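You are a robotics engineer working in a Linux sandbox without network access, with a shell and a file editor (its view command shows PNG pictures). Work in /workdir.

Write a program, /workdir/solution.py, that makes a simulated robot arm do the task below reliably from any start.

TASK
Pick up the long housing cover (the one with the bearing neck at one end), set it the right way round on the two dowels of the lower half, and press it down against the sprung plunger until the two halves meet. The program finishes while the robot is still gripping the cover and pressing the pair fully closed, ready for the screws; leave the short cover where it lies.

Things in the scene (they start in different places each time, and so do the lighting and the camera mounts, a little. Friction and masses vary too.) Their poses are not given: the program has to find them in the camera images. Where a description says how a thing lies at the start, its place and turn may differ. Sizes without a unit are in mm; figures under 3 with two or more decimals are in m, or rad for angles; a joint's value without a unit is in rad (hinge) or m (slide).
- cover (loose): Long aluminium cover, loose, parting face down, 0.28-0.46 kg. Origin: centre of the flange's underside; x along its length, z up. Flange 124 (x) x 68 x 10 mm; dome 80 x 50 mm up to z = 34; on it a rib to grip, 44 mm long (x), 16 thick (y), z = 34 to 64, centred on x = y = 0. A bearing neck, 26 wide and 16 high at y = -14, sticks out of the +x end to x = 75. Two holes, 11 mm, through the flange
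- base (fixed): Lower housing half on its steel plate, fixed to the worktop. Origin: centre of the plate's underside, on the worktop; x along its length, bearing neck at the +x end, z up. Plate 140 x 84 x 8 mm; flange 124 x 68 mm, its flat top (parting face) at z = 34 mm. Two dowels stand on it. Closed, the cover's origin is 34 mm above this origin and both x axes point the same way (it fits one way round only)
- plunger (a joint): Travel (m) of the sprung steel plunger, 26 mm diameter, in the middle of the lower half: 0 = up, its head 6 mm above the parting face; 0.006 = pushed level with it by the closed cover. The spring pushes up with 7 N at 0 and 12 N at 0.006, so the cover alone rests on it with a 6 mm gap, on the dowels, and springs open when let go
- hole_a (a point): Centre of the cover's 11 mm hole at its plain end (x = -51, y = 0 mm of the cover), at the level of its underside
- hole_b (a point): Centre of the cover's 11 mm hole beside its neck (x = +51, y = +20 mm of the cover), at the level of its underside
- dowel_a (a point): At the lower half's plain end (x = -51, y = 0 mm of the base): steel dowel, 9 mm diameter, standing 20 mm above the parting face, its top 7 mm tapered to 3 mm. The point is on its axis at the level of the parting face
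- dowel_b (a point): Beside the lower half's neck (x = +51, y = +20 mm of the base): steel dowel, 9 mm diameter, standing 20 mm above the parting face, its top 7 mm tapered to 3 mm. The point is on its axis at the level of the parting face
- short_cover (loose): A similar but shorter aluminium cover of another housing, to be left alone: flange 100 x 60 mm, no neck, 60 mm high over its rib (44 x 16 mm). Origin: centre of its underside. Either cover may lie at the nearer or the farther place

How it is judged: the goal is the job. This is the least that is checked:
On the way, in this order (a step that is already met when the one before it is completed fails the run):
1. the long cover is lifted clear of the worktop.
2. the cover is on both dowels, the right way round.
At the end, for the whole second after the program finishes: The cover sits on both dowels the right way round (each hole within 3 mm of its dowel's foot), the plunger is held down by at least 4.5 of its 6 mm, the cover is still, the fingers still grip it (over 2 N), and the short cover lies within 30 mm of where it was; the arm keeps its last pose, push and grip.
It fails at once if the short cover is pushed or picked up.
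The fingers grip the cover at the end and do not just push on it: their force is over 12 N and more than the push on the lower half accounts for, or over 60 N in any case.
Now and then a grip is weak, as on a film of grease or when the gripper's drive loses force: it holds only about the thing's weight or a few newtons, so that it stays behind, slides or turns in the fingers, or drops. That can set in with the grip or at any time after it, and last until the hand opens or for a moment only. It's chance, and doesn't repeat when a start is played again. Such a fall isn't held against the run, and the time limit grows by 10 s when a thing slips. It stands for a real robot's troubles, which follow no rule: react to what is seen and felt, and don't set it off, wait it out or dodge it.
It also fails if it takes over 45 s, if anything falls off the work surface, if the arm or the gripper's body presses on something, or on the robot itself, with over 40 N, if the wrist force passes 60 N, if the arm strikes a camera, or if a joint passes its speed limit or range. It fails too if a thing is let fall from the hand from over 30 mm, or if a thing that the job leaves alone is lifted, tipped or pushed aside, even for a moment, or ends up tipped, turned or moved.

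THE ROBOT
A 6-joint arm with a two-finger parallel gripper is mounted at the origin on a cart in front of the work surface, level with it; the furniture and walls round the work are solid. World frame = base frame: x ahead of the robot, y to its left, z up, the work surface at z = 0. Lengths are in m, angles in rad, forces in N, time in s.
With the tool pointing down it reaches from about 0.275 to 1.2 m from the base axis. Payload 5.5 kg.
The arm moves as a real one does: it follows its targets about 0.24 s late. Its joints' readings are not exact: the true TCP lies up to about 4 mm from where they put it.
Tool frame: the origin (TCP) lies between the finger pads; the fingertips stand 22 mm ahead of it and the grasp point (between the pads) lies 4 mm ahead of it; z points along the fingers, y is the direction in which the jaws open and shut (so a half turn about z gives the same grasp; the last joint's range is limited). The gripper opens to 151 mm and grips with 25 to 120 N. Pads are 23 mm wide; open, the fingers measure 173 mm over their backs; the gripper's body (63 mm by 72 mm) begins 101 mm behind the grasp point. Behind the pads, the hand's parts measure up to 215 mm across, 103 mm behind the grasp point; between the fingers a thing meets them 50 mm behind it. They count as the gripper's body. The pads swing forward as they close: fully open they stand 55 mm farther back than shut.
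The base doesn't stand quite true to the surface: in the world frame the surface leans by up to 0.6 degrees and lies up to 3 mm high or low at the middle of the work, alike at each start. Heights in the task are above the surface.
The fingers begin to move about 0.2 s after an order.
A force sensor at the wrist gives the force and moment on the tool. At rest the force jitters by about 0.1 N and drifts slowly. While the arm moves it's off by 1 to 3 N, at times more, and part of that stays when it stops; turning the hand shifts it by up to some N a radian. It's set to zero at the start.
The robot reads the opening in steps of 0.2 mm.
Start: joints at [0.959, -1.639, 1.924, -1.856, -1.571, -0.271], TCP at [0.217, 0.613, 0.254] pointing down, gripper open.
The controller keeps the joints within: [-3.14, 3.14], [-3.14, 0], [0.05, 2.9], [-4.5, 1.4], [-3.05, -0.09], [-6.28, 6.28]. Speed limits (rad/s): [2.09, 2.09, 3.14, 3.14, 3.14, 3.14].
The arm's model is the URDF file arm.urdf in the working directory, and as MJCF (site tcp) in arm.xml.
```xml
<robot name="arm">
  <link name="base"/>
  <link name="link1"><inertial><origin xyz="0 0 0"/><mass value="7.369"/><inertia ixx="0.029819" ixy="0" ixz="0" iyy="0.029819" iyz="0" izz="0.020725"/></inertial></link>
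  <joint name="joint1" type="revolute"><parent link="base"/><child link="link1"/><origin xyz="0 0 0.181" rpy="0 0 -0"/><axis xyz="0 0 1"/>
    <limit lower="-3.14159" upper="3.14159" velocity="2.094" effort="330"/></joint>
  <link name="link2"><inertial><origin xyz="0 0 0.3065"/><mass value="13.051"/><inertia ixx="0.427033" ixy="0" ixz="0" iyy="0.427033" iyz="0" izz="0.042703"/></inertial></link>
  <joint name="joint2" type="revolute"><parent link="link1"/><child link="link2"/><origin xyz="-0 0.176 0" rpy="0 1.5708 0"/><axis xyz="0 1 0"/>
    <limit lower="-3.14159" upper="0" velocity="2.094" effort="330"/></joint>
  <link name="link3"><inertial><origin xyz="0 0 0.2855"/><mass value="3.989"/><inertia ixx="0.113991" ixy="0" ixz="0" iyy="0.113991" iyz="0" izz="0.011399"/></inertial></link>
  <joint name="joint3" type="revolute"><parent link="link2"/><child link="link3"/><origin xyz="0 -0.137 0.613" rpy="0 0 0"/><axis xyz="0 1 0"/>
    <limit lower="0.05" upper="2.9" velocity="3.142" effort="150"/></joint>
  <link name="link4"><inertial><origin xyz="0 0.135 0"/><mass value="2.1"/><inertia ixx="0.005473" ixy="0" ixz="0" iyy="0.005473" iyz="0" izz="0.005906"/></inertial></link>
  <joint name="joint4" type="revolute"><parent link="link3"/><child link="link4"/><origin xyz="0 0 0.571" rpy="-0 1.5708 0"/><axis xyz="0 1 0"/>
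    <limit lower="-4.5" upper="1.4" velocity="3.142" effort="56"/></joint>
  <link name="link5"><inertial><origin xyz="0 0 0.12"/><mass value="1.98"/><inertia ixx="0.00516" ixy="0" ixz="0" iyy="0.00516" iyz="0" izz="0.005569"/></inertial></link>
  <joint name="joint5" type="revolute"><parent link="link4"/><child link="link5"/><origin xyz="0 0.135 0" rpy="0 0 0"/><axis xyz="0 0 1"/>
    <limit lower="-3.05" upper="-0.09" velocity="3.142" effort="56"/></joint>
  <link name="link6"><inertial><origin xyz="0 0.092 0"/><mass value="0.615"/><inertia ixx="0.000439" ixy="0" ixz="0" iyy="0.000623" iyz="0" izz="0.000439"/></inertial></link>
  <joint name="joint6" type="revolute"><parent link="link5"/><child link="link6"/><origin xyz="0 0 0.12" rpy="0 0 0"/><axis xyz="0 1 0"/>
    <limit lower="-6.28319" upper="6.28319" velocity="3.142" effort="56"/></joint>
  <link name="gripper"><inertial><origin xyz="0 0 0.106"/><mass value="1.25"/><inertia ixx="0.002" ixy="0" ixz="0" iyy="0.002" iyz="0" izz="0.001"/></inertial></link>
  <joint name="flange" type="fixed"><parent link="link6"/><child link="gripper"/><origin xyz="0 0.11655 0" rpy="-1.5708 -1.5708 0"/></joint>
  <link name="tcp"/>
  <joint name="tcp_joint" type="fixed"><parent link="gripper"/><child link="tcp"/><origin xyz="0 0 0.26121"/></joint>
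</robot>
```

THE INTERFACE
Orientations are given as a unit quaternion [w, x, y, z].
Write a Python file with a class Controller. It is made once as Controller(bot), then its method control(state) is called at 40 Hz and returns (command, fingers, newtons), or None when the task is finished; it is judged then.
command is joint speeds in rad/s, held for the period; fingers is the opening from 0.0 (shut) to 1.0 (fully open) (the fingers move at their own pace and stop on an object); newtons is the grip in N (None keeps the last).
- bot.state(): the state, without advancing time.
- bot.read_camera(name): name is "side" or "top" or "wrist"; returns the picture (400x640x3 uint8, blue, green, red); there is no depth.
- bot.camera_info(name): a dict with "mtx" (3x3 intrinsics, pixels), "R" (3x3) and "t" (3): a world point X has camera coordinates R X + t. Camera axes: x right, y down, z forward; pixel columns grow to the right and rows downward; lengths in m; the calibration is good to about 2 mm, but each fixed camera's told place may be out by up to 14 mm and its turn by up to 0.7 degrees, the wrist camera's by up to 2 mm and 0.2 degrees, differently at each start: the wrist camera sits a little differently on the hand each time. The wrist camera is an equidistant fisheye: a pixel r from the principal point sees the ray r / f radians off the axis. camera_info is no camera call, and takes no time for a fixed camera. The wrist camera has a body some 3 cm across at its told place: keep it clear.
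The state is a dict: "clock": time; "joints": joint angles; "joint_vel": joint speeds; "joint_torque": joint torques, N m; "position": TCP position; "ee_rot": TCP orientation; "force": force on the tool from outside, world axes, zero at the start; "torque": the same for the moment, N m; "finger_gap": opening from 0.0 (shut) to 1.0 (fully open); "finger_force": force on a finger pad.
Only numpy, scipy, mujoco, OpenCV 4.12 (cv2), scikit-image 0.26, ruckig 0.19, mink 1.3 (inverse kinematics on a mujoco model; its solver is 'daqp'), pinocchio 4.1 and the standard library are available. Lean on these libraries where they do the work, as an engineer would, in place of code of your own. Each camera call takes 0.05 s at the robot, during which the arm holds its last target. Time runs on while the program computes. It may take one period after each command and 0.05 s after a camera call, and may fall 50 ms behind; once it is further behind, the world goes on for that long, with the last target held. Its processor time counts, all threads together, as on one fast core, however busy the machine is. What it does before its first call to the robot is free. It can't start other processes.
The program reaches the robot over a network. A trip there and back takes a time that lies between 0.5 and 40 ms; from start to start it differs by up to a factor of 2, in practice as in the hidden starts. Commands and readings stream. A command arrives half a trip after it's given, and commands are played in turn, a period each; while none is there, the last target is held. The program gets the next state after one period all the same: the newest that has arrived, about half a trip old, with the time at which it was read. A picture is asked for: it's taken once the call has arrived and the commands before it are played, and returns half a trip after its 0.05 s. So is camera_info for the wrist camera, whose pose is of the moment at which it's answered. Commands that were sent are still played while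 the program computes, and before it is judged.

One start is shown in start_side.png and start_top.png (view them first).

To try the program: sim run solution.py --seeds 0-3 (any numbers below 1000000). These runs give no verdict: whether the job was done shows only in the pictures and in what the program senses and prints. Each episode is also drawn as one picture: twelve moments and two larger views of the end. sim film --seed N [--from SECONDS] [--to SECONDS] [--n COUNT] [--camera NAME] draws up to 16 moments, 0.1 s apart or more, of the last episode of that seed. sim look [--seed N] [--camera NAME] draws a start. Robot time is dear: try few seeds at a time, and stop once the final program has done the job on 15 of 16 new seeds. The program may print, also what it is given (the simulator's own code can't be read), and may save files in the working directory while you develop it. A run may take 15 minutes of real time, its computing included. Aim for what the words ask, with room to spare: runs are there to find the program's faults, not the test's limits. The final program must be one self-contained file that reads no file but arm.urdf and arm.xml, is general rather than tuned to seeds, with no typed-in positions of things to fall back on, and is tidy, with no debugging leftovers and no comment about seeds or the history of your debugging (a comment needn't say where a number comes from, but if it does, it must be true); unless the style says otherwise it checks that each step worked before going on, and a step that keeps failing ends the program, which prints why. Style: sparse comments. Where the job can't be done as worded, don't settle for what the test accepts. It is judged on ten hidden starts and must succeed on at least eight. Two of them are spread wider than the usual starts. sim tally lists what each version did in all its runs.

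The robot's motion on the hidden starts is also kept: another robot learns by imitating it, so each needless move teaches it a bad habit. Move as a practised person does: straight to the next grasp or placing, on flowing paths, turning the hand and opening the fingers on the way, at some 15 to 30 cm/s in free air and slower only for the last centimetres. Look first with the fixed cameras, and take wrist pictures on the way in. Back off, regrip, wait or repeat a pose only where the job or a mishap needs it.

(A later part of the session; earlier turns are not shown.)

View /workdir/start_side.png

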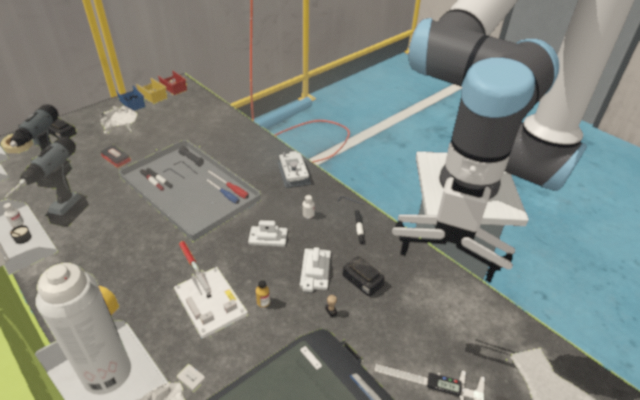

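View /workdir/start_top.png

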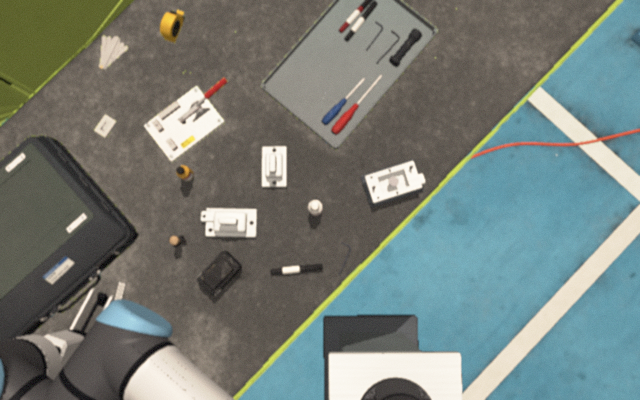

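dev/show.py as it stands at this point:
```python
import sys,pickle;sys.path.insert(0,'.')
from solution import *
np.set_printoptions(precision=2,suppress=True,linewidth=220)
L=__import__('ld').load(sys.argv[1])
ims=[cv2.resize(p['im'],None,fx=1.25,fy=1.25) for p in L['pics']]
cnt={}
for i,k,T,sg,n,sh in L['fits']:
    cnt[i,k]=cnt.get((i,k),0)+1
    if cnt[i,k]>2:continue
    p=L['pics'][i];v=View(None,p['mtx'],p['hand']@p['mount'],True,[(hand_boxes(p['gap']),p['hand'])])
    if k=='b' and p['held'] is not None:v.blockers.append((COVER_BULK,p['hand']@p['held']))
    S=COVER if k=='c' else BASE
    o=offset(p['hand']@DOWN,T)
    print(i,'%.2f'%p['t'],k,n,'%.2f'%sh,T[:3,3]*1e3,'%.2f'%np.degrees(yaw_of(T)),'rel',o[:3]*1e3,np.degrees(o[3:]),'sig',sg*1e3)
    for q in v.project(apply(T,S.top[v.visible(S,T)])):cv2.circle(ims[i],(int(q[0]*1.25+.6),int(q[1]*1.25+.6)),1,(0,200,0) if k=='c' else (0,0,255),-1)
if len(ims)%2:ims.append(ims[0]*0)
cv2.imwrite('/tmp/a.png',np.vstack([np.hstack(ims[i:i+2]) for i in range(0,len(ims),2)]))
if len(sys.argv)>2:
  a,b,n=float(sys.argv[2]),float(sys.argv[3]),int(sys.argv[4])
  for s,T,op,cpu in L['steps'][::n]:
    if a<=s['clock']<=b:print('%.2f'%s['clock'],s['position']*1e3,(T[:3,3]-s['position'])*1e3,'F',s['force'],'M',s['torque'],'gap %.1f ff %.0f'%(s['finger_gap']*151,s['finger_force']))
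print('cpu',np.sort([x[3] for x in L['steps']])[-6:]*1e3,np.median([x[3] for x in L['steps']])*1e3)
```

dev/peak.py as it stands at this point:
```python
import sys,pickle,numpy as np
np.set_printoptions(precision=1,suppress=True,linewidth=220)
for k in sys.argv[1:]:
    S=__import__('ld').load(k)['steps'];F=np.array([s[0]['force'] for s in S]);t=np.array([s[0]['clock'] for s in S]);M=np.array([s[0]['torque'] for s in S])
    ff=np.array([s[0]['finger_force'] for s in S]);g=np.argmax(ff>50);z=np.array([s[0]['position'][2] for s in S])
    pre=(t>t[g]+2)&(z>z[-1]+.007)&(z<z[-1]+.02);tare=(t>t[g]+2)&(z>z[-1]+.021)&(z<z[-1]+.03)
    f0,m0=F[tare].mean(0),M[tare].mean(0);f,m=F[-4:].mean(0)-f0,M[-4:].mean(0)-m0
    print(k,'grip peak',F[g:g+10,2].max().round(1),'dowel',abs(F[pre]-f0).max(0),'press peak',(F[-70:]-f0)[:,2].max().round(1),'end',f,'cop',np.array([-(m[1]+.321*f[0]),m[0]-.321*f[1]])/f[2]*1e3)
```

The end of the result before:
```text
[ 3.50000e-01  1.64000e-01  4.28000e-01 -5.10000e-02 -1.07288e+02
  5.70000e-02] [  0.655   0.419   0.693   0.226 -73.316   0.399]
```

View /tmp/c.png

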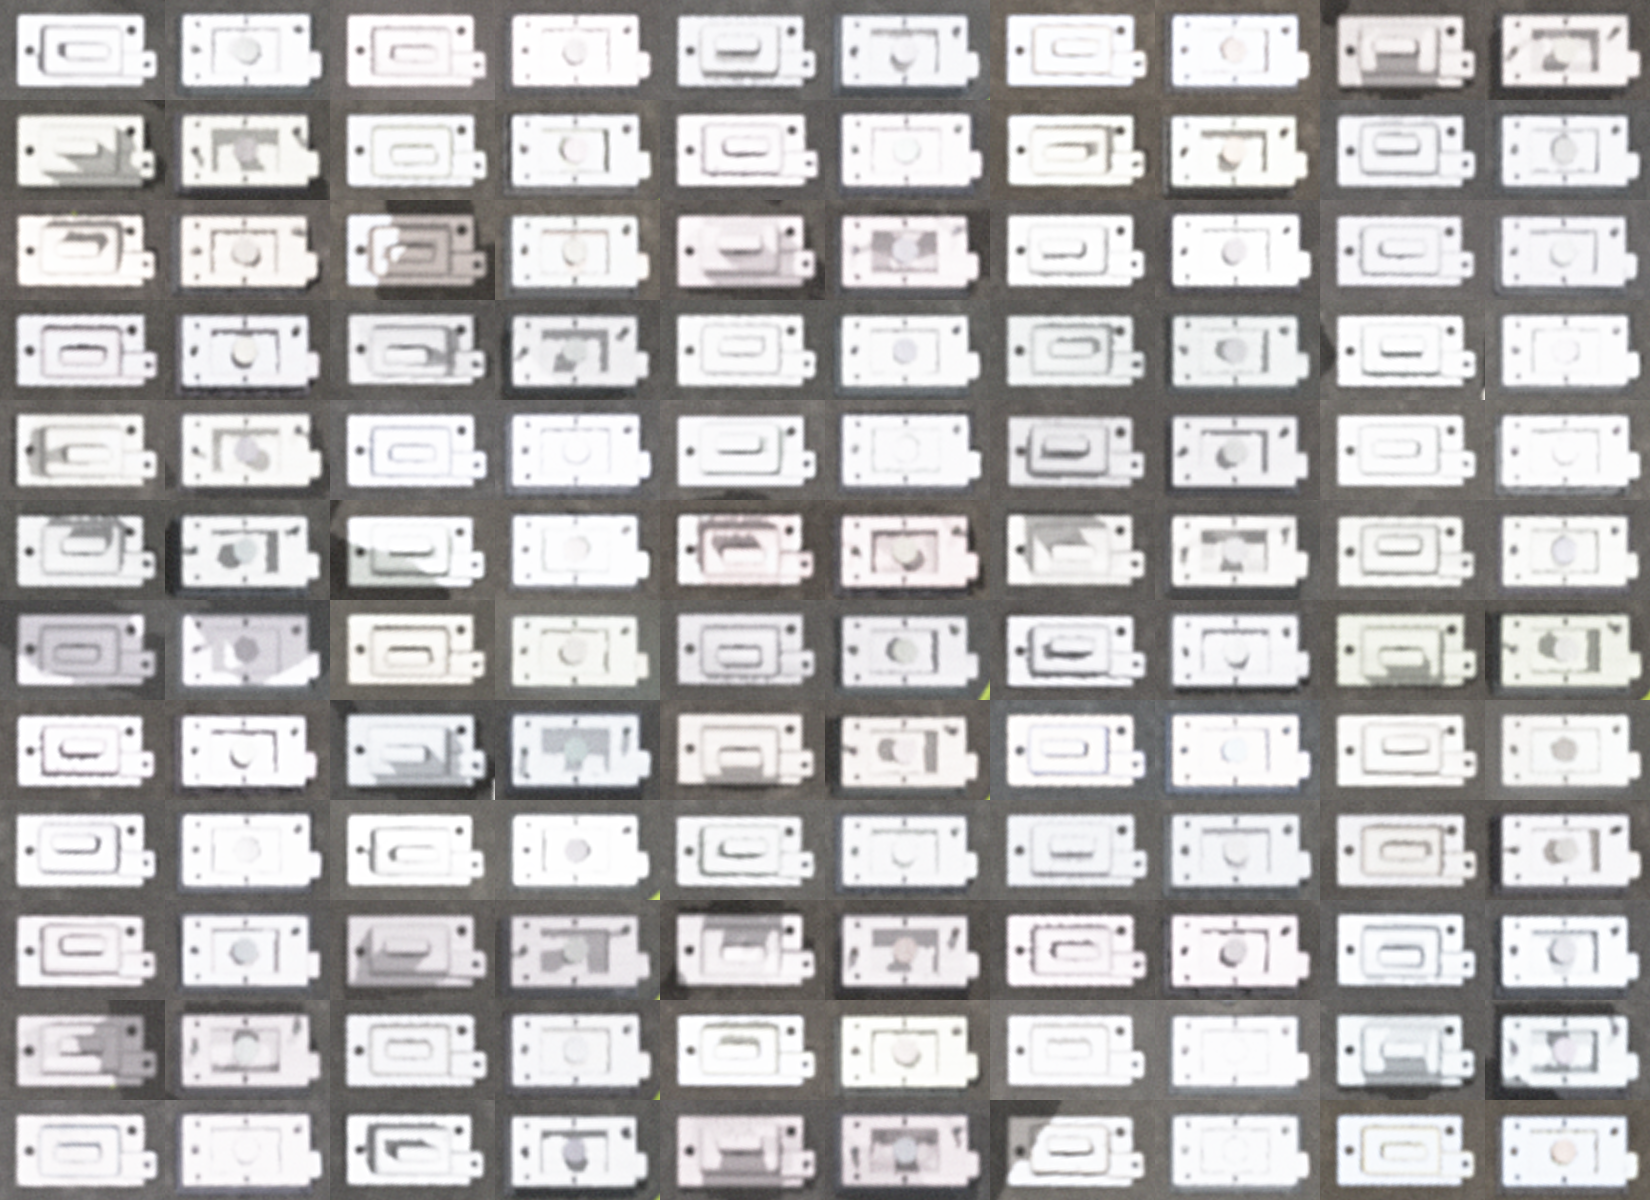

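```bash
cd /workdir; python dev/show.py 18 | cut -c1-150; python dev/peak.py 17 19; cat solution.py | sed -n '1,400p'
```

```bash
cd /workdir; sed -n '401,900p' solution.py; awk 'length>120' solution.py
```

View /workdir/pics/film_22_36.png

```text
0 1.73 c 46 0.53 [575.33 186.87   0.27] 48.98 rel [-104.22 -273.93 -193.15] [  0.     0.01 -11.43] sig [ 1.1   2.48  2.88  0.17  0.17 20.55]
0 1.73 c 93 1.00 [586.07 198.04   0.03] 49.63 rel [ -89.2  -277.76 -193.4 ] [  0.     0.01 -10.78] sig [0.49 1.06 1.15 0.17 0.17 6.  ]
1 2.78 c 99 0.98 [584.98 196.15   0.94] 49.60 rel [  -6.46  -27.94 -133.82] [ 0.01 -0.   -1.89] sig [0.23 0.1  0.52 0.17 0.17 2.33]
1 2.78 c 99 0.98 [584.98 196.15   0.94] 49.60 rel [  -6.46  -27.94 -133.82] [ 0.01 -0.   -1.89] sig [0.23 0.1  0.52 0.17 0.17 2.32]
2 5.83 b 72 0.89 [573.87  20.93  -1.01] -92.76 rel [  27.86  -82.94 -149.58] [  0.04  -0.03 -70.32] sig [0.43 0.29 0.81 0.17 0.17 2.77]
2 5.83 b 72 0.89 [573.87  20.92  -1.  ] -92.75 rel [  27.86  -82.94 -149.58] [  0.04  -0.03 -70.32] sig [0.43 0.29 0.81 0.17 0.17 2.77]
2 5.83 c 43 0.91 [578.64 108.58  83.92] -22.50 rel [ -1.24  -0.12 -64.66] [ 0.   -0.   -0.07] sig [0.23 0.14 1.2  3.49 3.49 4.09]
3 7.66 c 0 0.00 [490.99 226.01  -1.01] 129.00 rel [-125.2   -25.72 -171.01] [   0.     -0.   -163.52] sig [ 10.    10.     3.     0.17   0.17 139.63]
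3 7.66 c 10 0.42 [493.86 226.05  -1.01] -33.78 rel [-124.14  -23.06 -171.01] [-0.  -0.  33.7] sig [10.    2.69  3.    0.17  0.17 54.16]
4 8.88 c 22 0.18 [583.46 122.83  -6.88] 179.64 rel [  75.09   19.79 -176.89] [  -0.     -0.   -113.66] sig [0.53 0.26 2.07 0.17 0.17 6.98]
4 8.88 c 21 0.17 [583.71 122.77  -6.37] -0.63 rel [  75.24   19.99 -176.37] [-0.    0.   66.08] sig [0.45 0.23 1.78 0.17 0.17 6.16]
5 10.35 c 59 0.73 [589.37 110.88  16.31] -9.98 rel [   3.71   19.03 -118.25] [-6.71  0.95  7.71] sig [ 0.21  0.3   0.73 27.66 17.67  3.99]
5 10.35 c 58 0.72 [589.36 110.89  16.34] -9.96 rel [   3.7    19.03 -118.23] [-6.59  0.87  7.68] sig [ 0.22  0.29  0.74 27.6  17.39  3.94]
6 13.72 b 30 0.77 [573.05  22.07  -1.57] -92.83 rel [  11.76  -13.88 -160.77] [  9.87  15.36 -46.57] sig [0.69 0.6  1.43 0.17 0.17 5.94]
6 13.72 b 30 0.77 [573.05  22.07  -1.57] -92.83 rel [  11.76  -13.88 -160.77] [  9.87  15.36 -46.57] sig [0.69 0.6  1.43 0.17 0.17 5.94]
6 13.72 c 38 0.93 [580.73  68.98  87.94] -44.52 rel [ -0.13  -0.27 -61.06] [ 0.   -0.    0.08] sig [0.22 0.12 0.79 3.49 3.49 4.09]
7 14.18 b 21 0.68 [574.77  22.27  -0.13] -92.82 rel [  10.49   -0.84 -147.9 ] [  2.1    5.18 -12.32] sig [0.21 0.25 1.54 0.17 0.17 4.51]
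7 14.18 b 22 0.73 [574.94  22.31  -0.23] -93.00 rel [  10.46   -0.66 -147.99] [  2.09   5.18 -12.51] sig [0.25 0.48 1.55 0.17 0.17 8.68]
7 14.18 c 38 1.00 [576.18  40.98  85.76] -80.39 rel [ -0.31  -0.34 -60.65] [ 0.   -0.02 -0.02] sig [0.38 0.12 0.55 3.9  3.87 3.16]
8 17.12 c 65 0.96 [575.88  22.04  36.33] -92.99 rel [ -0.3   -0.16 -59.47] [-0.01 -0.07 -0.01] sig [0.24 0.09 0.46 4.27 4.16 2.31]
cpu [ 26.85  28.05  29.3  189.9  194.67 379.21] 0.0
17 grip peak 29.5 dowel [2.  0.8 1.1] press peak 27.4 end [-13.8   3.5  27.2] cop [-41.6 -10.6]
19 grip peak 35.9 dowel [0.8 1.  1.3] press peak 30.7 end [-7.8 -0.5 25.7] cop [-27.4  -6.8]
"""Pick up the long housing cover, set it on the dowels of the lower half and press the pair closed."""
from collections import deque
from dataclasses import dataclass
from itertools import product

import cv2
import mink
import mujoco
import numpy as np
import ruckig
from scipy.spatial.transform import Rotation

cv2.setNumThreads(1)
MM = 1e-3
LEAST_REACH = 0.275
PICTURE_SIZE = np.array([640, 400])
BLOOM = 0.4  # pixels by which a bright part looks larger on each side


# ---------------------------------------------------------------- geometry

def pose(xyz=(0, 0, 0), rot=None):
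    T = np.eye(4)
    T[:3, 3] = xyz
    if rot is not None:
        T[:3, :3] = rot
    return T


def turn(rotvec):
    return Rotation.from_rotvec(rotvec).as_matrix()


def level_pose(x, y, z, yaw):
    return pose((x, y, z), turn((0, 0, yaw)))


def apply(T, points):
    return points @ T[:3, :3].T + T[:3, 3]


def inv(T):
    return np.linalg.inv(T)


def yaw_of(T):
    return np.arctan2(T[1, 0], T[0, 0])


def offset(A, B):
    """Shift and rotation vector from pose A to pose B, in A's axes."""
    D = inv(A) @ B
    return np.r_[D[:3, 3], Rotation.from_matrix(D[:3, :3]).as_rotvec()]


def box(x, y, z):
    return np.sort(np.array([x, y, z], float).T, axis=0) * MM


def behind(boxes, frame, eye, points):
    """Which points the boxes, given in `frame`, hide from `eye`."""
    to_frame = inv(frame)
    eye = apply(to_frame, eye)
    rays = apply(to_frame, points) - eye
    t = (np.array(boxes)[:, :, None] - eye) / (rays + 1e-12)
    enter, leave = t.min(1).max(-1), t.max(1).min(-1)
    return ((enter < leave) & (enter < 1) & (leave > 0)).any(0)


@dataclass
class Shape:
    """Points along a part's outline, at the top and the foot of its side wall."""
    top: np.ndarray
    foot: np.ndarray
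    normal: np.ndarray
    neck: np.ndarray
    solids: list
    marks: np.ndarray


def housing_shape(flange_z, neck_z, solids, marks):
    flange = [((-62, -34), (62, -34)), ((62, 1), (62, 34)), ((62, 34), (-62, 34)), ((-62, 34), (-62, -34))]
    neck = [((63, -27), (74, -27)), ((75, -25), (75, -3)), ((74, -1), (63, -1))]
    rows = []
    for sides, (low, high) in ((flange, flange_z), (neck, neck_z)):
        for a, b in np.array(sides, float):
            length = np.linalg.norm(b - a)
            along = (b - a) / length
            for s in np.linspace(3, length - 3, round((length - 6) / 3) + 1):
                x, y = a + s * along
                rows.append((x, y, high, x, y, low, along[1], -along[0], 0, sides is neck))
    rows = np.array(rows)
    return Shape(rows[:, :3] * MM, rows[:, 3:6] * MM, rows[:, 6:9], rows[:, 9] > 0, solids, np.array(marks) * MM)


# The marks are small dark holes: an oil hole on the cover's neck, screw holes in the lower half.
COVER = housing_shape((0, 10), (0, 15), [box((-42, 42), (-27, 27), (11, 35)), box((-24, 24), (-10, 10), (34, 65))],
                      [(67, -14, 16)])
BASE = housing_shape((24, 34), (18, 33), [box((-57, -45), (-6, 6), (35, 55)), box((45, 57), (14, 26), (35, 55))],
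                     [(-48, -22, 34), (-48, 22, 34), (0, -28, 34), (0, 28, 34)])
COVER_BULK = COVER.solids + [box((-64, 64), (-36, 36), (0, 10)), box((40, 77), (-29, 1), (0, 16))]
BASE_BULK = [box((-65, 65), (-37, 37), (24, 34)), box((40, 78), (-30, 2), (18, 34))]


def hand_boxes(gap):
    """Rough hull of the gripper in the tool frame, for a finger gap in m."""
    half = gap / MM / 2
    back = 55 * (gap / 0.151) ** 2
    boxes = [box((-33, 33), (-38, 38), (-200, -125))]
    for side in (-1, 1):
        boxes.append(box((-14, 14), (side * (half - 2), side * (half + 14)), (-20 - back, 23 - back)))
        boxes.append(box((-13, 13), (side * (half + 5), side * (half + 26)), (-60 - back, -12 - back)))
        boxes.append(box((-13, 13), (side * 10, side * (half + 26)), (-110, -45 - back)))
        boxes.append(box((-22, 22), (side * 12, side * (half + 34)), (-110, -34 - back)))
    return boxes


# ------------------------------------------------------------------ vision

@dataclass
class Fit:
    pose: np.ndarray
    sigma: np.ndarray
    seen: int
    share: float


class View:
    """A picture, the pose it was taken from and the things known to block it."""

    def __init__(self, picture, mtx, camera, fisheye=False, blockers=()):
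        # The darkest channel: aluminium stays bright, coloured things don't.
        if picture is not None:
            self.grey = np.float32(cv2.min(cv2.min(picture[..., 0], picture[..., 1]), picture[..., 2]))
        self.focal, self.centre = mtx[0, 0], mtx[:2, 2]
        self.eye, self.from_world = camera[:3, 3], inv(camera)
        self.fisheye, self.blockers = fisheye, list(blockers)
        self.backdrops = []  # bright things, against which an outline can't be trusted

    def project(self, points):
        p = apply(self.from_world, points)
        if not self.fisheye:
            return self.centre + self.focal * p[..., :2] / p[..., 2:]
        r = np.hypot(p[..., :1], p[..., 1:2]) + 1e-12
        return self.centre + self.focal * np.arctan2(r, p[..., 2:]) * p[..., :2] / r

    def sample(self, pixels):
        return cv2.remap(self.grey, pixels.astype(np.float32), None, cv2.INTER_LINEAR, borderMode=cv2.BORDER_REPLICATE)

    def visible(self, shape, T):
        points = apply(T, shape.top)
        pixels = self.project(points)
        seen = ((pixels > 6) & (pixels < PICTURE_SIZE - 7)).all(1)
        for boxes, frame in self.blockers + [(shape.solids, T)]:
            seen &= ~behind(boxes, frame, self.eye, points)
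        for boxes, frame in self.backdrops:
            seen &= ~behind(boxes, frame, self.eye, self.eye + 3 * (points - self.eye))
        return seen

    def wall_shows(self, shape, T):
        return ((apply(inv(T), self.eye) - shape.top) * shape.normal).sum(1) > 0

    def marks_contrast(self, shape, T):
        angles = np.arange(8) * np.pi / 4
        ring = np.c_[np.cos(angles), np.sin(angles), 0 * angles] * MM
        around, spot = (self.sample(self.project(apply(T, shape.marks[:, None] + r * ring))) for r in (5.5, 1.5))
        return np.median(np.log((np.median(around, 1) + 5) / (spot.min(1) + 5)))

    def search(self, shape, T, reach, turns=(0.0,), step=3 * MM):
        """Slide and turn the outline about T to where it is brightest inside against outside."""
        grid = np.arange(-round(reach / step), round(reach / step) + 1) * step
        shifts = np.stack(np.meshgrid(grid, grid, [0.0]), -1).reshape(-1, 1, 3)
        best = (0.0, T)
        for angle in turns:
            P = T @ level_pose(0, 0, 0, angle)
            use = np.flatnonzero(self.visible(shape, P))[::2]
            if len(use) < 12:
                continue
            rim = np.where(self.wall_shows(shape, P)[:, None], shape.foot, shape.top)[use]
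            margin = step * shape.normal[use]
            inner = self.sample(self.project(apply(P, shape.top[use] - margin) + shifts))
            outer = self.sample(self.project(apply(P, rim + margin) + shifts))
            score = np.clip(np.log((inner + 5) / (outer + 5)) / 0.6, -0.5, 1).mean(1)
            if score.max() > best[0]:
                best = (score.max(), pose(shifts[score.argmax(), 0]) @ P)
        return best

    def fit(self, shape, start, prior, spread):
        """Fit the outline to the edges near `start`; `spread` is the sigma of `prior` in the part's axes."""
        T, stiffness = start, np.array(spread) ** -2
        for window in (6.0, 4.0, 2.5, 2.0, 2.0):
            use = self.visible(shape, T)
            if use.sum() < 8:
                return Fit(prior, np.array(spread), 0, 0.0)
            top, foot, normal = shape.top[use], shape.foot[use], shape.normal[use]
            pixel = self.project(apply(T, top))
            along = self.project(apply(T, top + MM * np.cross([0, 0, 1], normal))) - pixel
            out = along[:, ::-1] * [-1, 1] / np.linalg.norm(along, axis=1, keepdims=True)
            wall = ((self.project(apply(T, foot)) - pixel) * out).sum(1).clip(0)
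            edge, found = self.find_edges(pixel, out, wall, window)

            # Where the side wall shows, the step is at its top or its foot; a thin wall blurs into one step.
            down = np.where(wall > 2, edge > wall / 2, 0.5 * (wall > 0))
            points = top + down[:, None] * (foot - top)
            error = edge - down * wall - BLOOM
            here = self.project(apply(T, points))
            shift = np.stack([((self.project(apply(T, points + 1e-5 * e)) - here) * out).sum(1) / 1e-5
                              for e in np.eye(3)], 1)
            jacobian = np.c_[shift, np.cross(points, shift)]
            noise = 0.5 + 0.3 * np.minimum(wall, 2) + 2.5 * (wall > 2) + 0.7 * shape.neck[use]
            weight = found / noise ** 2 / (1 + (error / (window / 4)) ** 2)
            hessian = jacobian.T @ (weight[:, None] * jacobian) + np.diag(stiffness)
            step = np.linalg.solve(hessian, jacobian.T @ (weight * error) - stiffness * offset(prior, T))
            T = T @ pose(step[:3], turn(step[3:]))
        good = found & (abs(error) < 1.0 + 0.5 * (wall > 0))
        return Fit(T, np.sqrt(np.diag(inv(hessian))), int(good.sum()), good.mean())

    def find_edges(self, pixel, out, wall, window):
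        """Distance in pixels, outwards, to the clearest bright-to-dark step near each point."""
        s = np.arange(-window - 1.5, window + wall.max() + 2, 0.5)
        profile = self.sample(pixel[:, None] + s[:, None] * out[:, None])
        drop, s = profile[:, :-4] - profile[:, 4:], s[2:-2]
        contrast = drop / (profile[:, :-4] + 10)
        peak = (drop[:, 1:-1] >= drop[:, :-2]) & (drop[:, 1:-1] > drop[:, 2:])
        beyond = np.maximum(-s[1:-1], s[1:-1] - wall[:, None]).clip(0) / window
        score = np.where(peak & (beyond <= 1), contrast[:, 1:-1] * (1 - 0.5 * beyond), 0)
        rows, k = np.arange(len(pixel)), score.argmax(1) + 1
        a, b, c = drop[rows, k - 1], drop[rows, k], drop[rows, k + 1]
        return s[k] + (0.25 * (a - c) / np.minimum(a - 2 * b + c, -1e-6)).clip(-0.25, 0.25), score.max(1) > 0.15


def spread(xy, z, tilt, yaw):
    return np.array([xy * MM, xy * MM, z * MM, *np.radians([tilt, tilt, yaw])])


def rectangles(view, low, high, count, cell=4 * MM):
    """Poses on the worktop between two corners, best first, where a bright flange-sized rectangle lies."""
    xs, ys = (np.arange(low[i], high[i], cell) for i in (0, 1))
    cells = np.stack(np.meshgrid(xs, ys, [20 * MM]), -1)[:, :, 0]
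    flat = np.log(view.sample(view.project(cells)) + 5)
    flat = flat.clip(0, np.median(flat) + 0.7)
    u, v = np.meshgrid(*[np.arange(-22, 23) * cell] * 2)
    angles = np.radians(np.arange(0, 180, 7.5))
    scores = []
    for a in angles:
        depth = np.maximum(abs(u * np.cos(a) + v * np.sin(a)) - 62 * MM, abs(v * np.cos(a) - u * np.sin(a)) - 34 * MM)
        inside, outside = (depth < 0) & (depth > -12 * MM), (depth > 0) & (depth < 12 * MM)
        scores.append(cv2.filter2D(flat, -1, np.float32(inside / inside.sum() - outside / outside.sum())))
    scores = np.array(scores)
    best = scores.max(0)
    best[np.linalg.norm(cells[..., :2], axis=-1) < LEAST_REACH] = 0
    found = []
    for _ in range(count):
        i, j = np.unravel_index(best.argmax(), best.shape)
        found.append(level_pose(xs[j], ys[i], 0, angles[scores[:, i, j].argmax()]))
        best[np.linalg.norm(cells - cells[i, j], axis=-1) < 55 * MM] = 0
    return found


def fit_flat(view, shape, guess):
    fits = []
    for end in (0, np.pi):
        start = view.search(shape, guess @ level_pose(0, 0, 0, end), 9 * MM, np.radians([-8, -4, 0, 4, 8]))[1]
        fits.append(view.fit(shape, start, start, spread(10, 3, 0.01, 10)))
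    return max(fits, key=lambda fit: fit.share)


def survey(view):
    """Poses of the long cover and of the lower half; alike in outline, they differ in their marks."""
    corners = np.array([[0, 0], [0, 1], [1, 0], [1, 1]]) * PICTURE_SIZE
    rays = np.c_[(corners - view.centre) / view.focal, np.ones(4)] @ view.from_world[:3, :3]
    ground = view.eye - rays * view.eye[2] / rays[:, 2:]
    guesses = rectangles(view, ground.min(0), ground.max(0), 8)
    fits = [[fit_flat(view, shape, guess) for guess in guesses] for shape in (COVER, BASE)]
    merit = [[fit.share + min(view.marks_contrast(shape, fit.pose), 0.15) for fit in row]
             for shape, row in zip((COVER, BASE), fits)]
    _, cover, base = max(((m + n, a, b) for m, a in zip(merit[0], fits[0]) for n, b in zip(merit[1], fits[1])
                          if np.linalg.norm(offset(a.pose, b.pose)[:2]) > 60 * MM), key=lambda pair: pair[0])
    if min(cover.share, base.share) < 0.7:
        return None
    return [level_pose(*fit.pose[:2, 3], 0, yaw_of(fit.pose)) for fit in (cover, base)]


def find_fallen_cover(view, near, base):
    """The cover's pose after a fall: flat on the worktop, or leaning or lying on something."""
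    fits = []
    for guess in rectangles(view, near[:2] - 0.16, near[:2] + 0.16, 3):
        for height in (0, 25 * MM, 45 * MM):
            # Raised along the line of sight, so that it stays on the same pixels.
            ray = view.eye - apply(guess, [0, 0, 20 * MM])
            lift = base[2, 3] + height
            place = pose([*(ray[:2] / ray[2] * (lift - 10 * MM)), lift]) @ guess
            for end in (0, np.pi):
                start = view.search(COVER, place @ level_pose(0, 0, 0, end), 12 * MM, np.radians([-6, 0, 6]))[1]
                fit = view.fit(COVER, start, start, spread(10, 15, 10, 8) if height else spread(10, 3, 0.01, 8))
                fit = view.fit(COVER, fit.pose, start, spread(20, 20, 15, 10)) if height else fit
                if fit.seen >= 45 and fit.share > 0.6 and view.marks_contrast(COVER, fit.pose) > 0.35:
                    fits.append((fit.share + 0.05 * (height == 0), fit.pose))
    return max(fits, key=lambda fit: fit[0])[1] if fits else None


class Part:
    """The belief about a part that lies still; unconfirmed until the wrist camera has found it."""

    def __init__(self, shape, T, height_spread):
        self.shape, self.pose = shape, T
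        self.spread, self.unconfirmed = spread(15, height_spread, 0.01, 3), True

    def update(self, view):
        reach, turns = (39 * MM, np.radians([-2, 2])) if self.unconfirmed else (9 * MM, [0.0])
        starts = [self.pose, view.search(self.shape, self.pose, reach, turns)[1]]
        fit = max((view.fit(self.shape, start, self.pose, self.spread) for start in starts), key=lambda fit: fit.seen)
        if fit.seen < (30 if self.unconfirmed else 15) or fit.share < 0.7:
            return False
        self.pose, self.unconfirmed = fit.pose, False
        self.spread = np.hypot(fit.sigma, spread(4, 1.5, 0, 0.5))
        return True


# ------------------------------------------------------------------ motion

DT = 0.025
DOWN = pose(rot=np.diag([1.0, -1.0, -1.0]))


class Profile:
    """A jerk-limited move of some coordinates that may be given a new goal at any time."""

    def __init__(self, position, acceleration, jerk):
        n = len(position)
        self.generator, self.io, self.out = ruckig.Ruckig(n, DT), ruckig.InputParameter(n), ruckig.OutputParameter(n)
        self.io.max_acceleration, self.io.max_jerk = acceleration, jerk
        self.io.max_velocity = [1.0] * n
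        self.io.synchronization = ruckig.Synchronization.Phase
        self.set(position)

    def set(self, position):
        self.io.current_position = self.io.target_position = list(position)
        self.io.current_velocity = self.io.current_acceleration = [0.0] * len(position)
        self.time_left = 0.0

    def aim(self, goal, speed):
        self.io.target_position, self.io.max_velocity = list(goal), list(speed)
        trajectory = ruckig.Trajectory(len(goal))
        self.generator.calculate(self.io, trajectory)
        self.time_left = trajectory.duration

    def step(self):
        if self.time_left > 0:
            self.generator.update(self.io, self.out)
            self.out.pass_to_input(self.io)
            self.time_left = max(self.out.trajectory.duration - self.out.time, 0.0)

    @property
    def position(self):
        return np.array(self.io.current_position)


class Arm:
    """The hand's target: `across` holds x, y, yaw and two tilts, `height` holds z."""

    def __init__(self):
        model = mujoco.MjModel.from_xml_path("arm.xml")
        self.kinematics = mink.Configuration(model)
        self.task = mink.FrameTask("tcp", "site", position_cost=1.0, orientation_cost=0.5)
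        speeds = {f"joint{i + 1}": v for i, v in enumerate([1.5, 1.5, 2.2, 2.2, 2.2, 2.6])}
        self.limits = [mink.ConfigurationLimit(model), mink.VelocityLimit(model, speeds)]

    def start(self, joints):
        self.kinematics.update(np.array(joints))
        T = self.kinematics.get_transform_frame_to_world("tcp", "site").as_matrix()
        self.across = Profile(self.coordinates(T, 0.0), [0.6, 0.6, 3.5, 1.5, 1.5], [3.5, 3.5, 20, 10, 10])
        self.height = Profile([T[2, 3]], [0.7], [5.0])

    @staticmethod
    def coordinates(T, near_yaw):
        upright = (T @ DOWN)[:3, :3]
        axis = np.cross([0, 0, 1], upright[:, 2])
        tilt = axis / np.sinc(np.arccos(min(upright[2, 2], 1.0)) / np.pi)
        yaw = near_yaw + (yaw_of(turn(-tilt) @ upright) - near_yaw + np.pi) % (2 * np.pi) - np.pi
        return np.array([T[0, 3], T[1, 3], yaw, tilt[0], tilt[1]])

    @property
    def z(self):
        return self.height.position[0]

    @property
    def target(self):
        x, y, yaw, *tilt = self.across.position
        return pose((x, y, self.z), turn((*tilt, 0)) @ turn((0, 0, yaw))) @ DOWN

    def head_for(self, T, speed=0.28):
        here = self.across.position
        goal = self.coordinates(T, here[2])
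        swing = np.arctan2(goal[1], goal[0]) - np.arctan2(here[1], here[0])
        last_joint = self.kinematics.q[5] + swing - (goal[2] - here[2])
        if abs(last_joint) > 5.9:
            goal[2] += 2 * np.pi * np.sign(last_joint)
        way = abs(goal[:2] - here[:2]) + 1e-9
        speed *= way.max() / np.linalg.norm(way)
```

```text
        self.across.aim(goal, [speed, speed, 1.7, 0.6, 0.6])

    def to_height(self, z, speed):
        self.height.aim([z], [speed])

    def set_target(self, T):
        self.across.set(self.coordinates(T, self.across.position[2]))
        self.height.set([T[2, 3]])

    def step(self):
        self.across.step()
        self.height.step()
        self.task.set_target(mink.SE3.from_matrix(self.target))
        speeds = mink.solve_ik(self.kinematics, [self.task], DT, "daqp", damping=1e-8, limits=self.limits)
        self.kinematics.integrate_inplace(speeds, DT)
        return speeds


# -------------------------------------------------------------------- task

STROKE = 0.151
PICK_GAP = 44 * MM
GRIP_FORCE = 90.0
FIRM_FORCE = 70.0
PRESS_FORCE = 26.0
SINK_SPEED = 15 * MM
GRASP = pose((0, 0, 60 * MM)) @ DOWN  # the tool in the cover's frame: fingertips 4 mm over the dome
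CLOSED = pose((0, 0, 34 * MM))
PLUNGER_TRAVEL = 6 * MM
SLIDING_TRAVEL = PLUNGER_TRAVEL + 2.5 * MM
DOWEL_HEIGHT = 20 * MM
CARRY_HEIGHT = 88 * MM
HOVER = 55 * MM
LOOK_HEIGHT = 0.17
ATTEMPTS = 5


class Failure(Exception):
    """The job cannot go on."""


class Mishap(Exception):
    """A step did not work and can be tried again."""


class PoorGrip(Mishap):
    """The cover rests on something, between the fingers, but is not held properly."""


class Lost(Mishap):
    """The cover is not between the fingers."""


class Misplaced(Mishap):
    """The cover is held but does not go onto the dowels."""


def tcp_pose(state):
    return pose(state["position"], Rotation.from_quat(state["ee_rot"], scalar_first=True).as_matrix())


def beyond(vector, band):
    size = np.linalg.norm(vector)
    return vector * max(size - band, 0) / max(size, 1e-9)


def has_slid(before, after):
    way = offset(before, after)
    return np.hypot(way[0], way[2]) > 5 * MM or abs(way[4]) > np.radians(3.5)


class Controller:
    def __init__(self, bot):
        self.arm = Arm()
        self.bot, self.state = bot, bot.state()
        self.arm.start(self.state["joints"])
        info = bot.camera_info("wrist")
        self.wrist_mtx = np.array(info["mtx"])
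        self.wrist_mount = inv(tcp_pose(self.state)) @ inv(pose(info["t"], info["R"]))
        self.opening = STROKE
        self.forces = deque(maxlen=16)
        self.cover = self.base = self.grasp = self.neck_leads = self.retreat = None
        self.held = self.held_spread = None  # the cover in the tool frame, while gripped
        self.script = self.job()

    def control(self, state):
        self.state = state
        self.forces.append(state["force"])
        try:
            next(self.script)
        except StopIteration:
            return None
        except Failure as failure:
            self.say(f"giving up: {failure}")
            return None
        return self.arm.step(), self.opening / STROKE, GRIP_FORCE

    def job(self):
        self.find_parts()
        mishap = None
        for _ in range(ATTEMPTS):
            try:
                if isinstance(mishap, Misplaced):
                    yield from self.back_off()
                else:
                    if isinstance(mishap, PoorGrip):
                        yield from self.let_go()
                    else:
                        if mishap:
                            yield from self.find_cover_again()
                        yield from self.approach()
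                    yield from self.grip()
                if isinstance(mishap, Misplaced) or not self.on_dowels(self.cover.pose):
                    yield from self.carry()
                else:
                    yield from self.clear_plunger()
                yield from self.press()
                return
            except Mishap as caught:
                mishap = caught
                self.say(mishap)
        raise Failure(f"{ATTEMPTS} attempts failed, the last because {mishap}")

    def say(self, text):
        print(f"{self.state['clock']:5.1f} s  {text}")

    @property
    def hand(self):
        return tcp_pose(self.state)

    @property
    def gap(self):
        return self.state["finger_gap"] * STROKE

    @property
    def closed_hand(self):
        return self.base.pose @ CLOSED @ inv(self.held)

    def force(self, samples):
        return np.mean(list(self.forces)[-samples:], 0)

    def on_dowels(self, cover):
        way = offset(self.base.pose @ CLOSED, cover)
        return (np.linalg.norm(way[:2]) < 4 * MM and abs(way[2] - 3 * MM) < 8 * MM
                and abs(way[5]) < np.radians(3) and np.linalg.norm(way[3:5]) < np.radians(7))

    def check_holding(self):
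        if self.held is not None and self.gap < 5 * MM:
            raise Lost("the cover has left the fingers")

    def until(self, condition):
        while not condition():
            yield
            self.check_holding()

    def wait(self, seconds):
        end = self.state["clock"] + seconds
        yield from self.until(lambda: self.state["clock"] >= end)

    # ---- looking

    def find_parts(self):
        info = self.bot.camera_info("top")
        for _ in range(3):
            poses = survey(View(self.bot.read_camera("top"), np.array(info["mtx"]), inv(pose(info["t"], info["R"]))))
            if poses:
                break
        else:
            raise Failure("the long cover and the lower half are not both to be seen")
        cover, base = poses
        self.cover, self.base = Part(COVER, cover, 3), Part(BASE, base, 1.2)
        way = (cover - base)[:3, 3]
        self.retreat = 0.14 * way / np.linalg.norm(way)
        # The camera has to lead on the way to the lower half, or the cover and the hand would hide it.
        self.neck_leads = base[:3, 0] @ way < 0
        self.grasp = GRASP if self.neck_leads else level_pose(0, 0, 0, np.pi) @ GRASP

    def wrist_view(self, picture, hand):
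        return View(picture, self.wrist_mtx, hand @ self.wrist_mount, True, [(hand_boxes(self.gap), hand)])

    def in_sight(self, part, points):
        view = self.wrist_view(None, self.hand)
        if self.held is not None:
            view.blockers.append((COVER_BULK, self.hand @ self.held))
        return view.visible(part.shape, part.pose).sum() >= points

    def snapshot(self):
        """A wrist picture, and the hand's pose at the start of its 0.05 s."""
        before = self.state
        picture = self.bot.read_camera("wrist")
        after = self.state = self.bot.state()
        share = 1 - 0.05 / max(after["clock"] - before["clock"], 0.05)
        way = share * offset(tcp_pose(before), tcp_pose(after))
        hand = tcp_pose(before) @ pose(way[:3], turn(way[3:]))
        return self.wrist_view(picture, hand), hand

    def oil_hole_agrees(self, view, cover):
        return not self.neck_leads or view.marks_contrast(COVER, cover) > 0.45

    def look_at_cover(self):
        view, _ = self.snapshot()
        before = self.cover.pose
        found = self.cover.update(view)
        if found and self.base.unconfirmed:
            # The fixed camera's error is much the same for both parts.
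            self.base.pose = pose(self.cover.pose[:3, 3] - before[:3, 3]) @ self.base.pose
        return found and self.oil_hole_agrees(view, self.cover.pose)

    def look_at_pair(self):
        """Update the lower half and the held cover; returns what could not be made out, if anything."""
        view, hand = self.snapshot()
        view.blockers.append((COVER_BULK, hand @ self.held))
        base_found = self.base.update(view)
        view.blockers.pop()
        view.backdrops.append((BASE_BULK, self.base.pose))
        if not self.measure_held(view, hand):
            return "the cover in the fingers"
        return None if base_found else "the lower half"

    def measure_held(self, view, hand):
        def clear(fit):
            return fit.seen >= 30 and fit.share > 0.7 and self.oil_hole_agrees(view, fit.pose)

        expected = hand @ self.held
        # The far end is seen so obliquely that any error in height would be taken for a shift.
        view.blockers.append(([box((-90, -25), (-40, 40), (25, 26))], hand))
        fit = view.fit(COVER, expected, expected, self.held_spread)
        few_in_sight = view.visible(COVER, expected).sum() < 50
        view.blockers.pop()
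        if not clear(fit) and few_in_sight and self.oil_hole_agrees(view, expected):
            return True
        if not clear(fit) or has_slid(expected, fit.pose):
            # Between the pads the cover can slide and pitch, nothing else.
            starts = (hand @ pose((0, 0, slide)) @ pose(rot=turn((0, pitch, 0))) @ inv(self.grasp)
                      for slide, pitch in product((0, 12 * MM), np.radians(np.arange(-28, 29, 7))))
            loose = [10 * MM, MM, 10 * MM, 0.003, 0.15, 0.01]
            fits = [fit for fit in (view.fit(COVER, T, T, loose) for T in starts) if clear(fit)]
            if not fits:
                return self.neck_leads and self.oil_hole_agrees(view, expected)
            fit = max(fits, key=lambda fit: fit.seen * fit.share)
        if has_slid(expected, fit.pose):
            self.say("the cover has slid in the fingers")
        self.held = inv(hand) @ fit.pose
        self.held_spread = np.hypot(fit.sigma, spread(1, 2, 0.1, 0.1))
        return True

    # ---- picking

    def steer_over_cover(self):
        goal = self.cover.pose @ self.grasp
        self.arm.head_for(goal)
        hover = goal[2, 3] + HOVER
        self.arm.to_height(hover, np.clip(abs(self.arm.z - hover) / (self.arm.across.time_left + 0.01), 0.04, 0.2))

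    def approach(self):
        across = self.arm.across
        self.opening = PICK_GAP
        self.steer_over_cover()
        if self.cover.unconfirmed:
            yield from self.until(lambda: across.time_left < 0.1
                                  or across.time_left < 1.1 and self.in_sight(self.cover, 55))
            self.look_at_cover()
            self.steer_over_cover()
            yield from self.wait(0.2)
        yield from self.until(lambda: across.time_left < 0.1)
        if not self.look_at_cover():
            raise Lost("the cover is not where it was expected")

    def grip(self):
        arm, goal = self.arm, self.cover.pose @ self.grasp
        arm.head_for(goal)
        yield from self.until(lambda: np.linalg.norm(offset(arm.target, goal)[:2]) < 8 * MM or not arm.across.time_left)
        arm.to_height(goal[2, 3], 0.13)
        tare = self.force(12)
        while arm.across.time_left or arm.height.time_left:
            yield
            if np.linalg.norm(self.force(2) - tare) > 15:
                arm.set_target(self.hand)
                raise Lost("the fingers met something on the way down")
        self.opening = 0.0
        for _ in range(round(1.5 / DT)):
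            yield
            if self.state["finger_force"] > FIRM_FORCE and self.gap < 20 * MM:
                break
        if not 5 * MM < self.gap < 20 * MM:
            raise Lost("the fingers did not close on the rib")
        self.held, self.held_spread = inv(self.grasp), spread(3, 3, 0.2, 1)
        if self.state["finger_force"] < FIRM_FORCE:
            raise PoorGrip("the grip is weak")

    # ---- placing

    def lift(self):
        height = self.base.pose[2, 3] + CARRY_HEIGHT + GRASP[2, 3]
        self.arm.to_height(max(height, self.cover.pose[2, 3] + 45 * MM + GRASP[2, 3]), 0.2)
        yield from self.until(lambda: self.arm.height.time_left < 0.3)

    def carry(self):
        arm = self.arm
        yield from self.lift()
        arm.head_for(self.closed_hand)
        yield from self.until(lambda: arm.across.time_left < 0.6
                              or arm.across.time_left < 0.85 and self.in_sight(self.base, 75))
        self.look_at_pair()
        arm.head_for(self.closed_hand)
        yield from self.wait(0.15)
        yield from self.until(lambda: arm.across.time_left < 0.2)
        missing = self.look_at_pair()
        if missing:
            raise Misplaced(f"the wrist camera can't make out {missing}")
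        goal = self.closed_hand
        arm.head_for(goal)
        yield from self.until(lambda: arm.across.time_left < 0.4)
        arm.to_height(goal[2, 3] + DOWEL_HEIGHT + 3 * MM, 0.08)
        yield from self.until(lambda: arm.height.time_left < 0.1 and not arm.across.time_left)

    def press(self):
        """Feel the way down the dowels, over the plunger's travel and onto the parting face."""
        arm, closed_z = self.arm, self.closed_hand[2, 3]
        tare, touch_z = np.median(self.forces, 0), None
        lowest, progress_time, steady = np.inf, 0.0, 0
        while steady < 10:
            z, now = self.hand[2, 3], self.state["clock"]
            force = self.force(2) - tare
            push = force[2]
            entered = z < closed_z + PLUNGER_TRAVEL + 5 * MM
            if not entered or push < 3:
                touch_z = None
            elif touch_z is None and push > 4.5:
                touch_z = z
            if z < lowest - 0.5 * MM:
                lowest, progress_time = z, now

            # The target leads the lagging arm, and on a hard contact that lead turns into force.
            lead = z - arm.z
            wanted, hard = (PRESS_FORCE, 16) if entered else (14, 6)
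            sink = 0.08 * MM * (wanted - push) * DT
            if push > hard:
                sink = min(sink, (2.5 if entered else 0.8) * MM - lead)
            elif touch_z is None or arm.z > touch_z - PLUNGER_TRAVEL:
                sink = SINK_SPEED * DT
            else:
                sink = max(sink, min(1.1 * MM - lead, SINK_SPEED * DT))
            arm.set_target(pose([*(0.12 * MM * DT * beyond(force[:2], 2.5)), -sink]) @ arm.target)

            steady = steady + 1 if touch_z is not None and abs(push - PRESS_FORCE) < 4 else 0
            if touch_z is not None and (touch_z - z > SLIDING_TRAVEL or self.state["finger_force"] < FIRM_FORCE):
                break
            if now - progress_time > (4.0 if entered else 1.5):
                raise Misplaced("the cover is stuck on the dowels")
            if z < closed_z - 30 * MM:
                raise Lost("the cover met nothing on the way down")
            yield
            self.check_holding()
        self.confirm_closed(touch_z - z, push)

    def confirm_closed(self, travel, push):
        before, grip = self.held, self.state["finger_force"]
        view, hand = self.snapshot()
        if not self.measure_held(view, hand) or not self.on_dowels(hand @ self.held):
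            raise Misplaced("the cover does not sit on the dowels")
        if min(grip, self.state["finger_force"]) < FIRM_FORCE:
            raise PoorGrip("the grip has weakened")
        if has_slid(before, self.held) or travel > SLIDING_TRAVEL:
            raise PoorGrip("the fingers have slid on the rib")
        if travel < PLUNGER_TRAVEL - 1.5 * MM:
            raise PoorGrip(f"the plunger went down only {travel / MM:.1f} mm")
        self.say(f"closed: {travel / MM:.1f} mm from the plunger's touch, pressing with {push:.0f} N, "
                 f"gripping with {grip:.0f} N")

    # ---- recovering

    def back_off(self):
        """Retreat the way the cover came, until it and the lower half are seen apart."""
        self.cover.pose = self.hand @ self.held
        yield from self.lift()
        self.arm.head_for(pose(self.retreat) @ self.base.pose @ CLOSED @ self.grasp)
        yield from self.until(lambda: not self.arm.across.time_left)
        self.base.unconfirmed = True

    def clear_plunger(self):
        """Take the cover's weight, so that the plunger's touch is felt afresh."""
        self.arm.to_height(self.arm.z + 4 * MM, 0.03)
        yield from self.wait(0.9)

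    def let_go(self):
        cover = self.hand @ self.held
        self.held, self.opening = None, PICK_GAP
        if self.on_dowels(cover):
            cover = pose((*cover[:2, 3], PLUNGER_TRAVEL + (self.base.pose @ CLOSED)[2, 3]), self.base.pose[:3, :3])
            self.arm.to_height(self.arm.z + PLUNGER_TRAVEL + 2 * MM, 0.03)
        self.cover.pose, self.cover.spread = cover, spread(3, 1, 1, 1)
        yield from self.wait(0.7)
        if not self.look_at_cover():
            raise Lost("the cover is not where it was let go")

    def find_cover_again(self):
        arm = self.arm
        near = self.cover.pose if self.held is None else self.hand @ self.held
        self.held, self.opening = None, PICK_GAP
        if 5 * MM < self.gap < PICK_GAP - 5 * MM:
            yield from self.wait(0.3)
        arm.to_height(LOOK_HEIGHT, 0.2)
        yield from self.until(lambda: arm.z > LOOK_HEIGHT - 40 * MM)
        yaw = arm.across.position[2]
        for back, side in ((40, 0), (110, 0), (40, 70), (40, -70)):
            arm.head_for(level_pose(*near[:2, 3], 0, yaw) @ pose((-back * MM, side * MM, 0)) @ DOWN)
            yield from self.until(lambda: not arm.across.time_left and not arm.height.time_left)
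            yield from self.wait(0.2)
            found = find_fallen_cover(self.snapshot()[0], near[:3, 3], self.base.pose)
            if found is not None:
                leaning = found[2, 2] < np.cos(np.radians(4))
                self.cover.pose = found if leaning else level_pose(*found[:3, 3], yaw_of(found))
                self.cover.unconfirmed = False
                self.cover.spread = spread(4, 4, 3 if leaning else 0.01, 2)
                return
        raise Failure("the cover is not to be found right way up near where it was lost")
```

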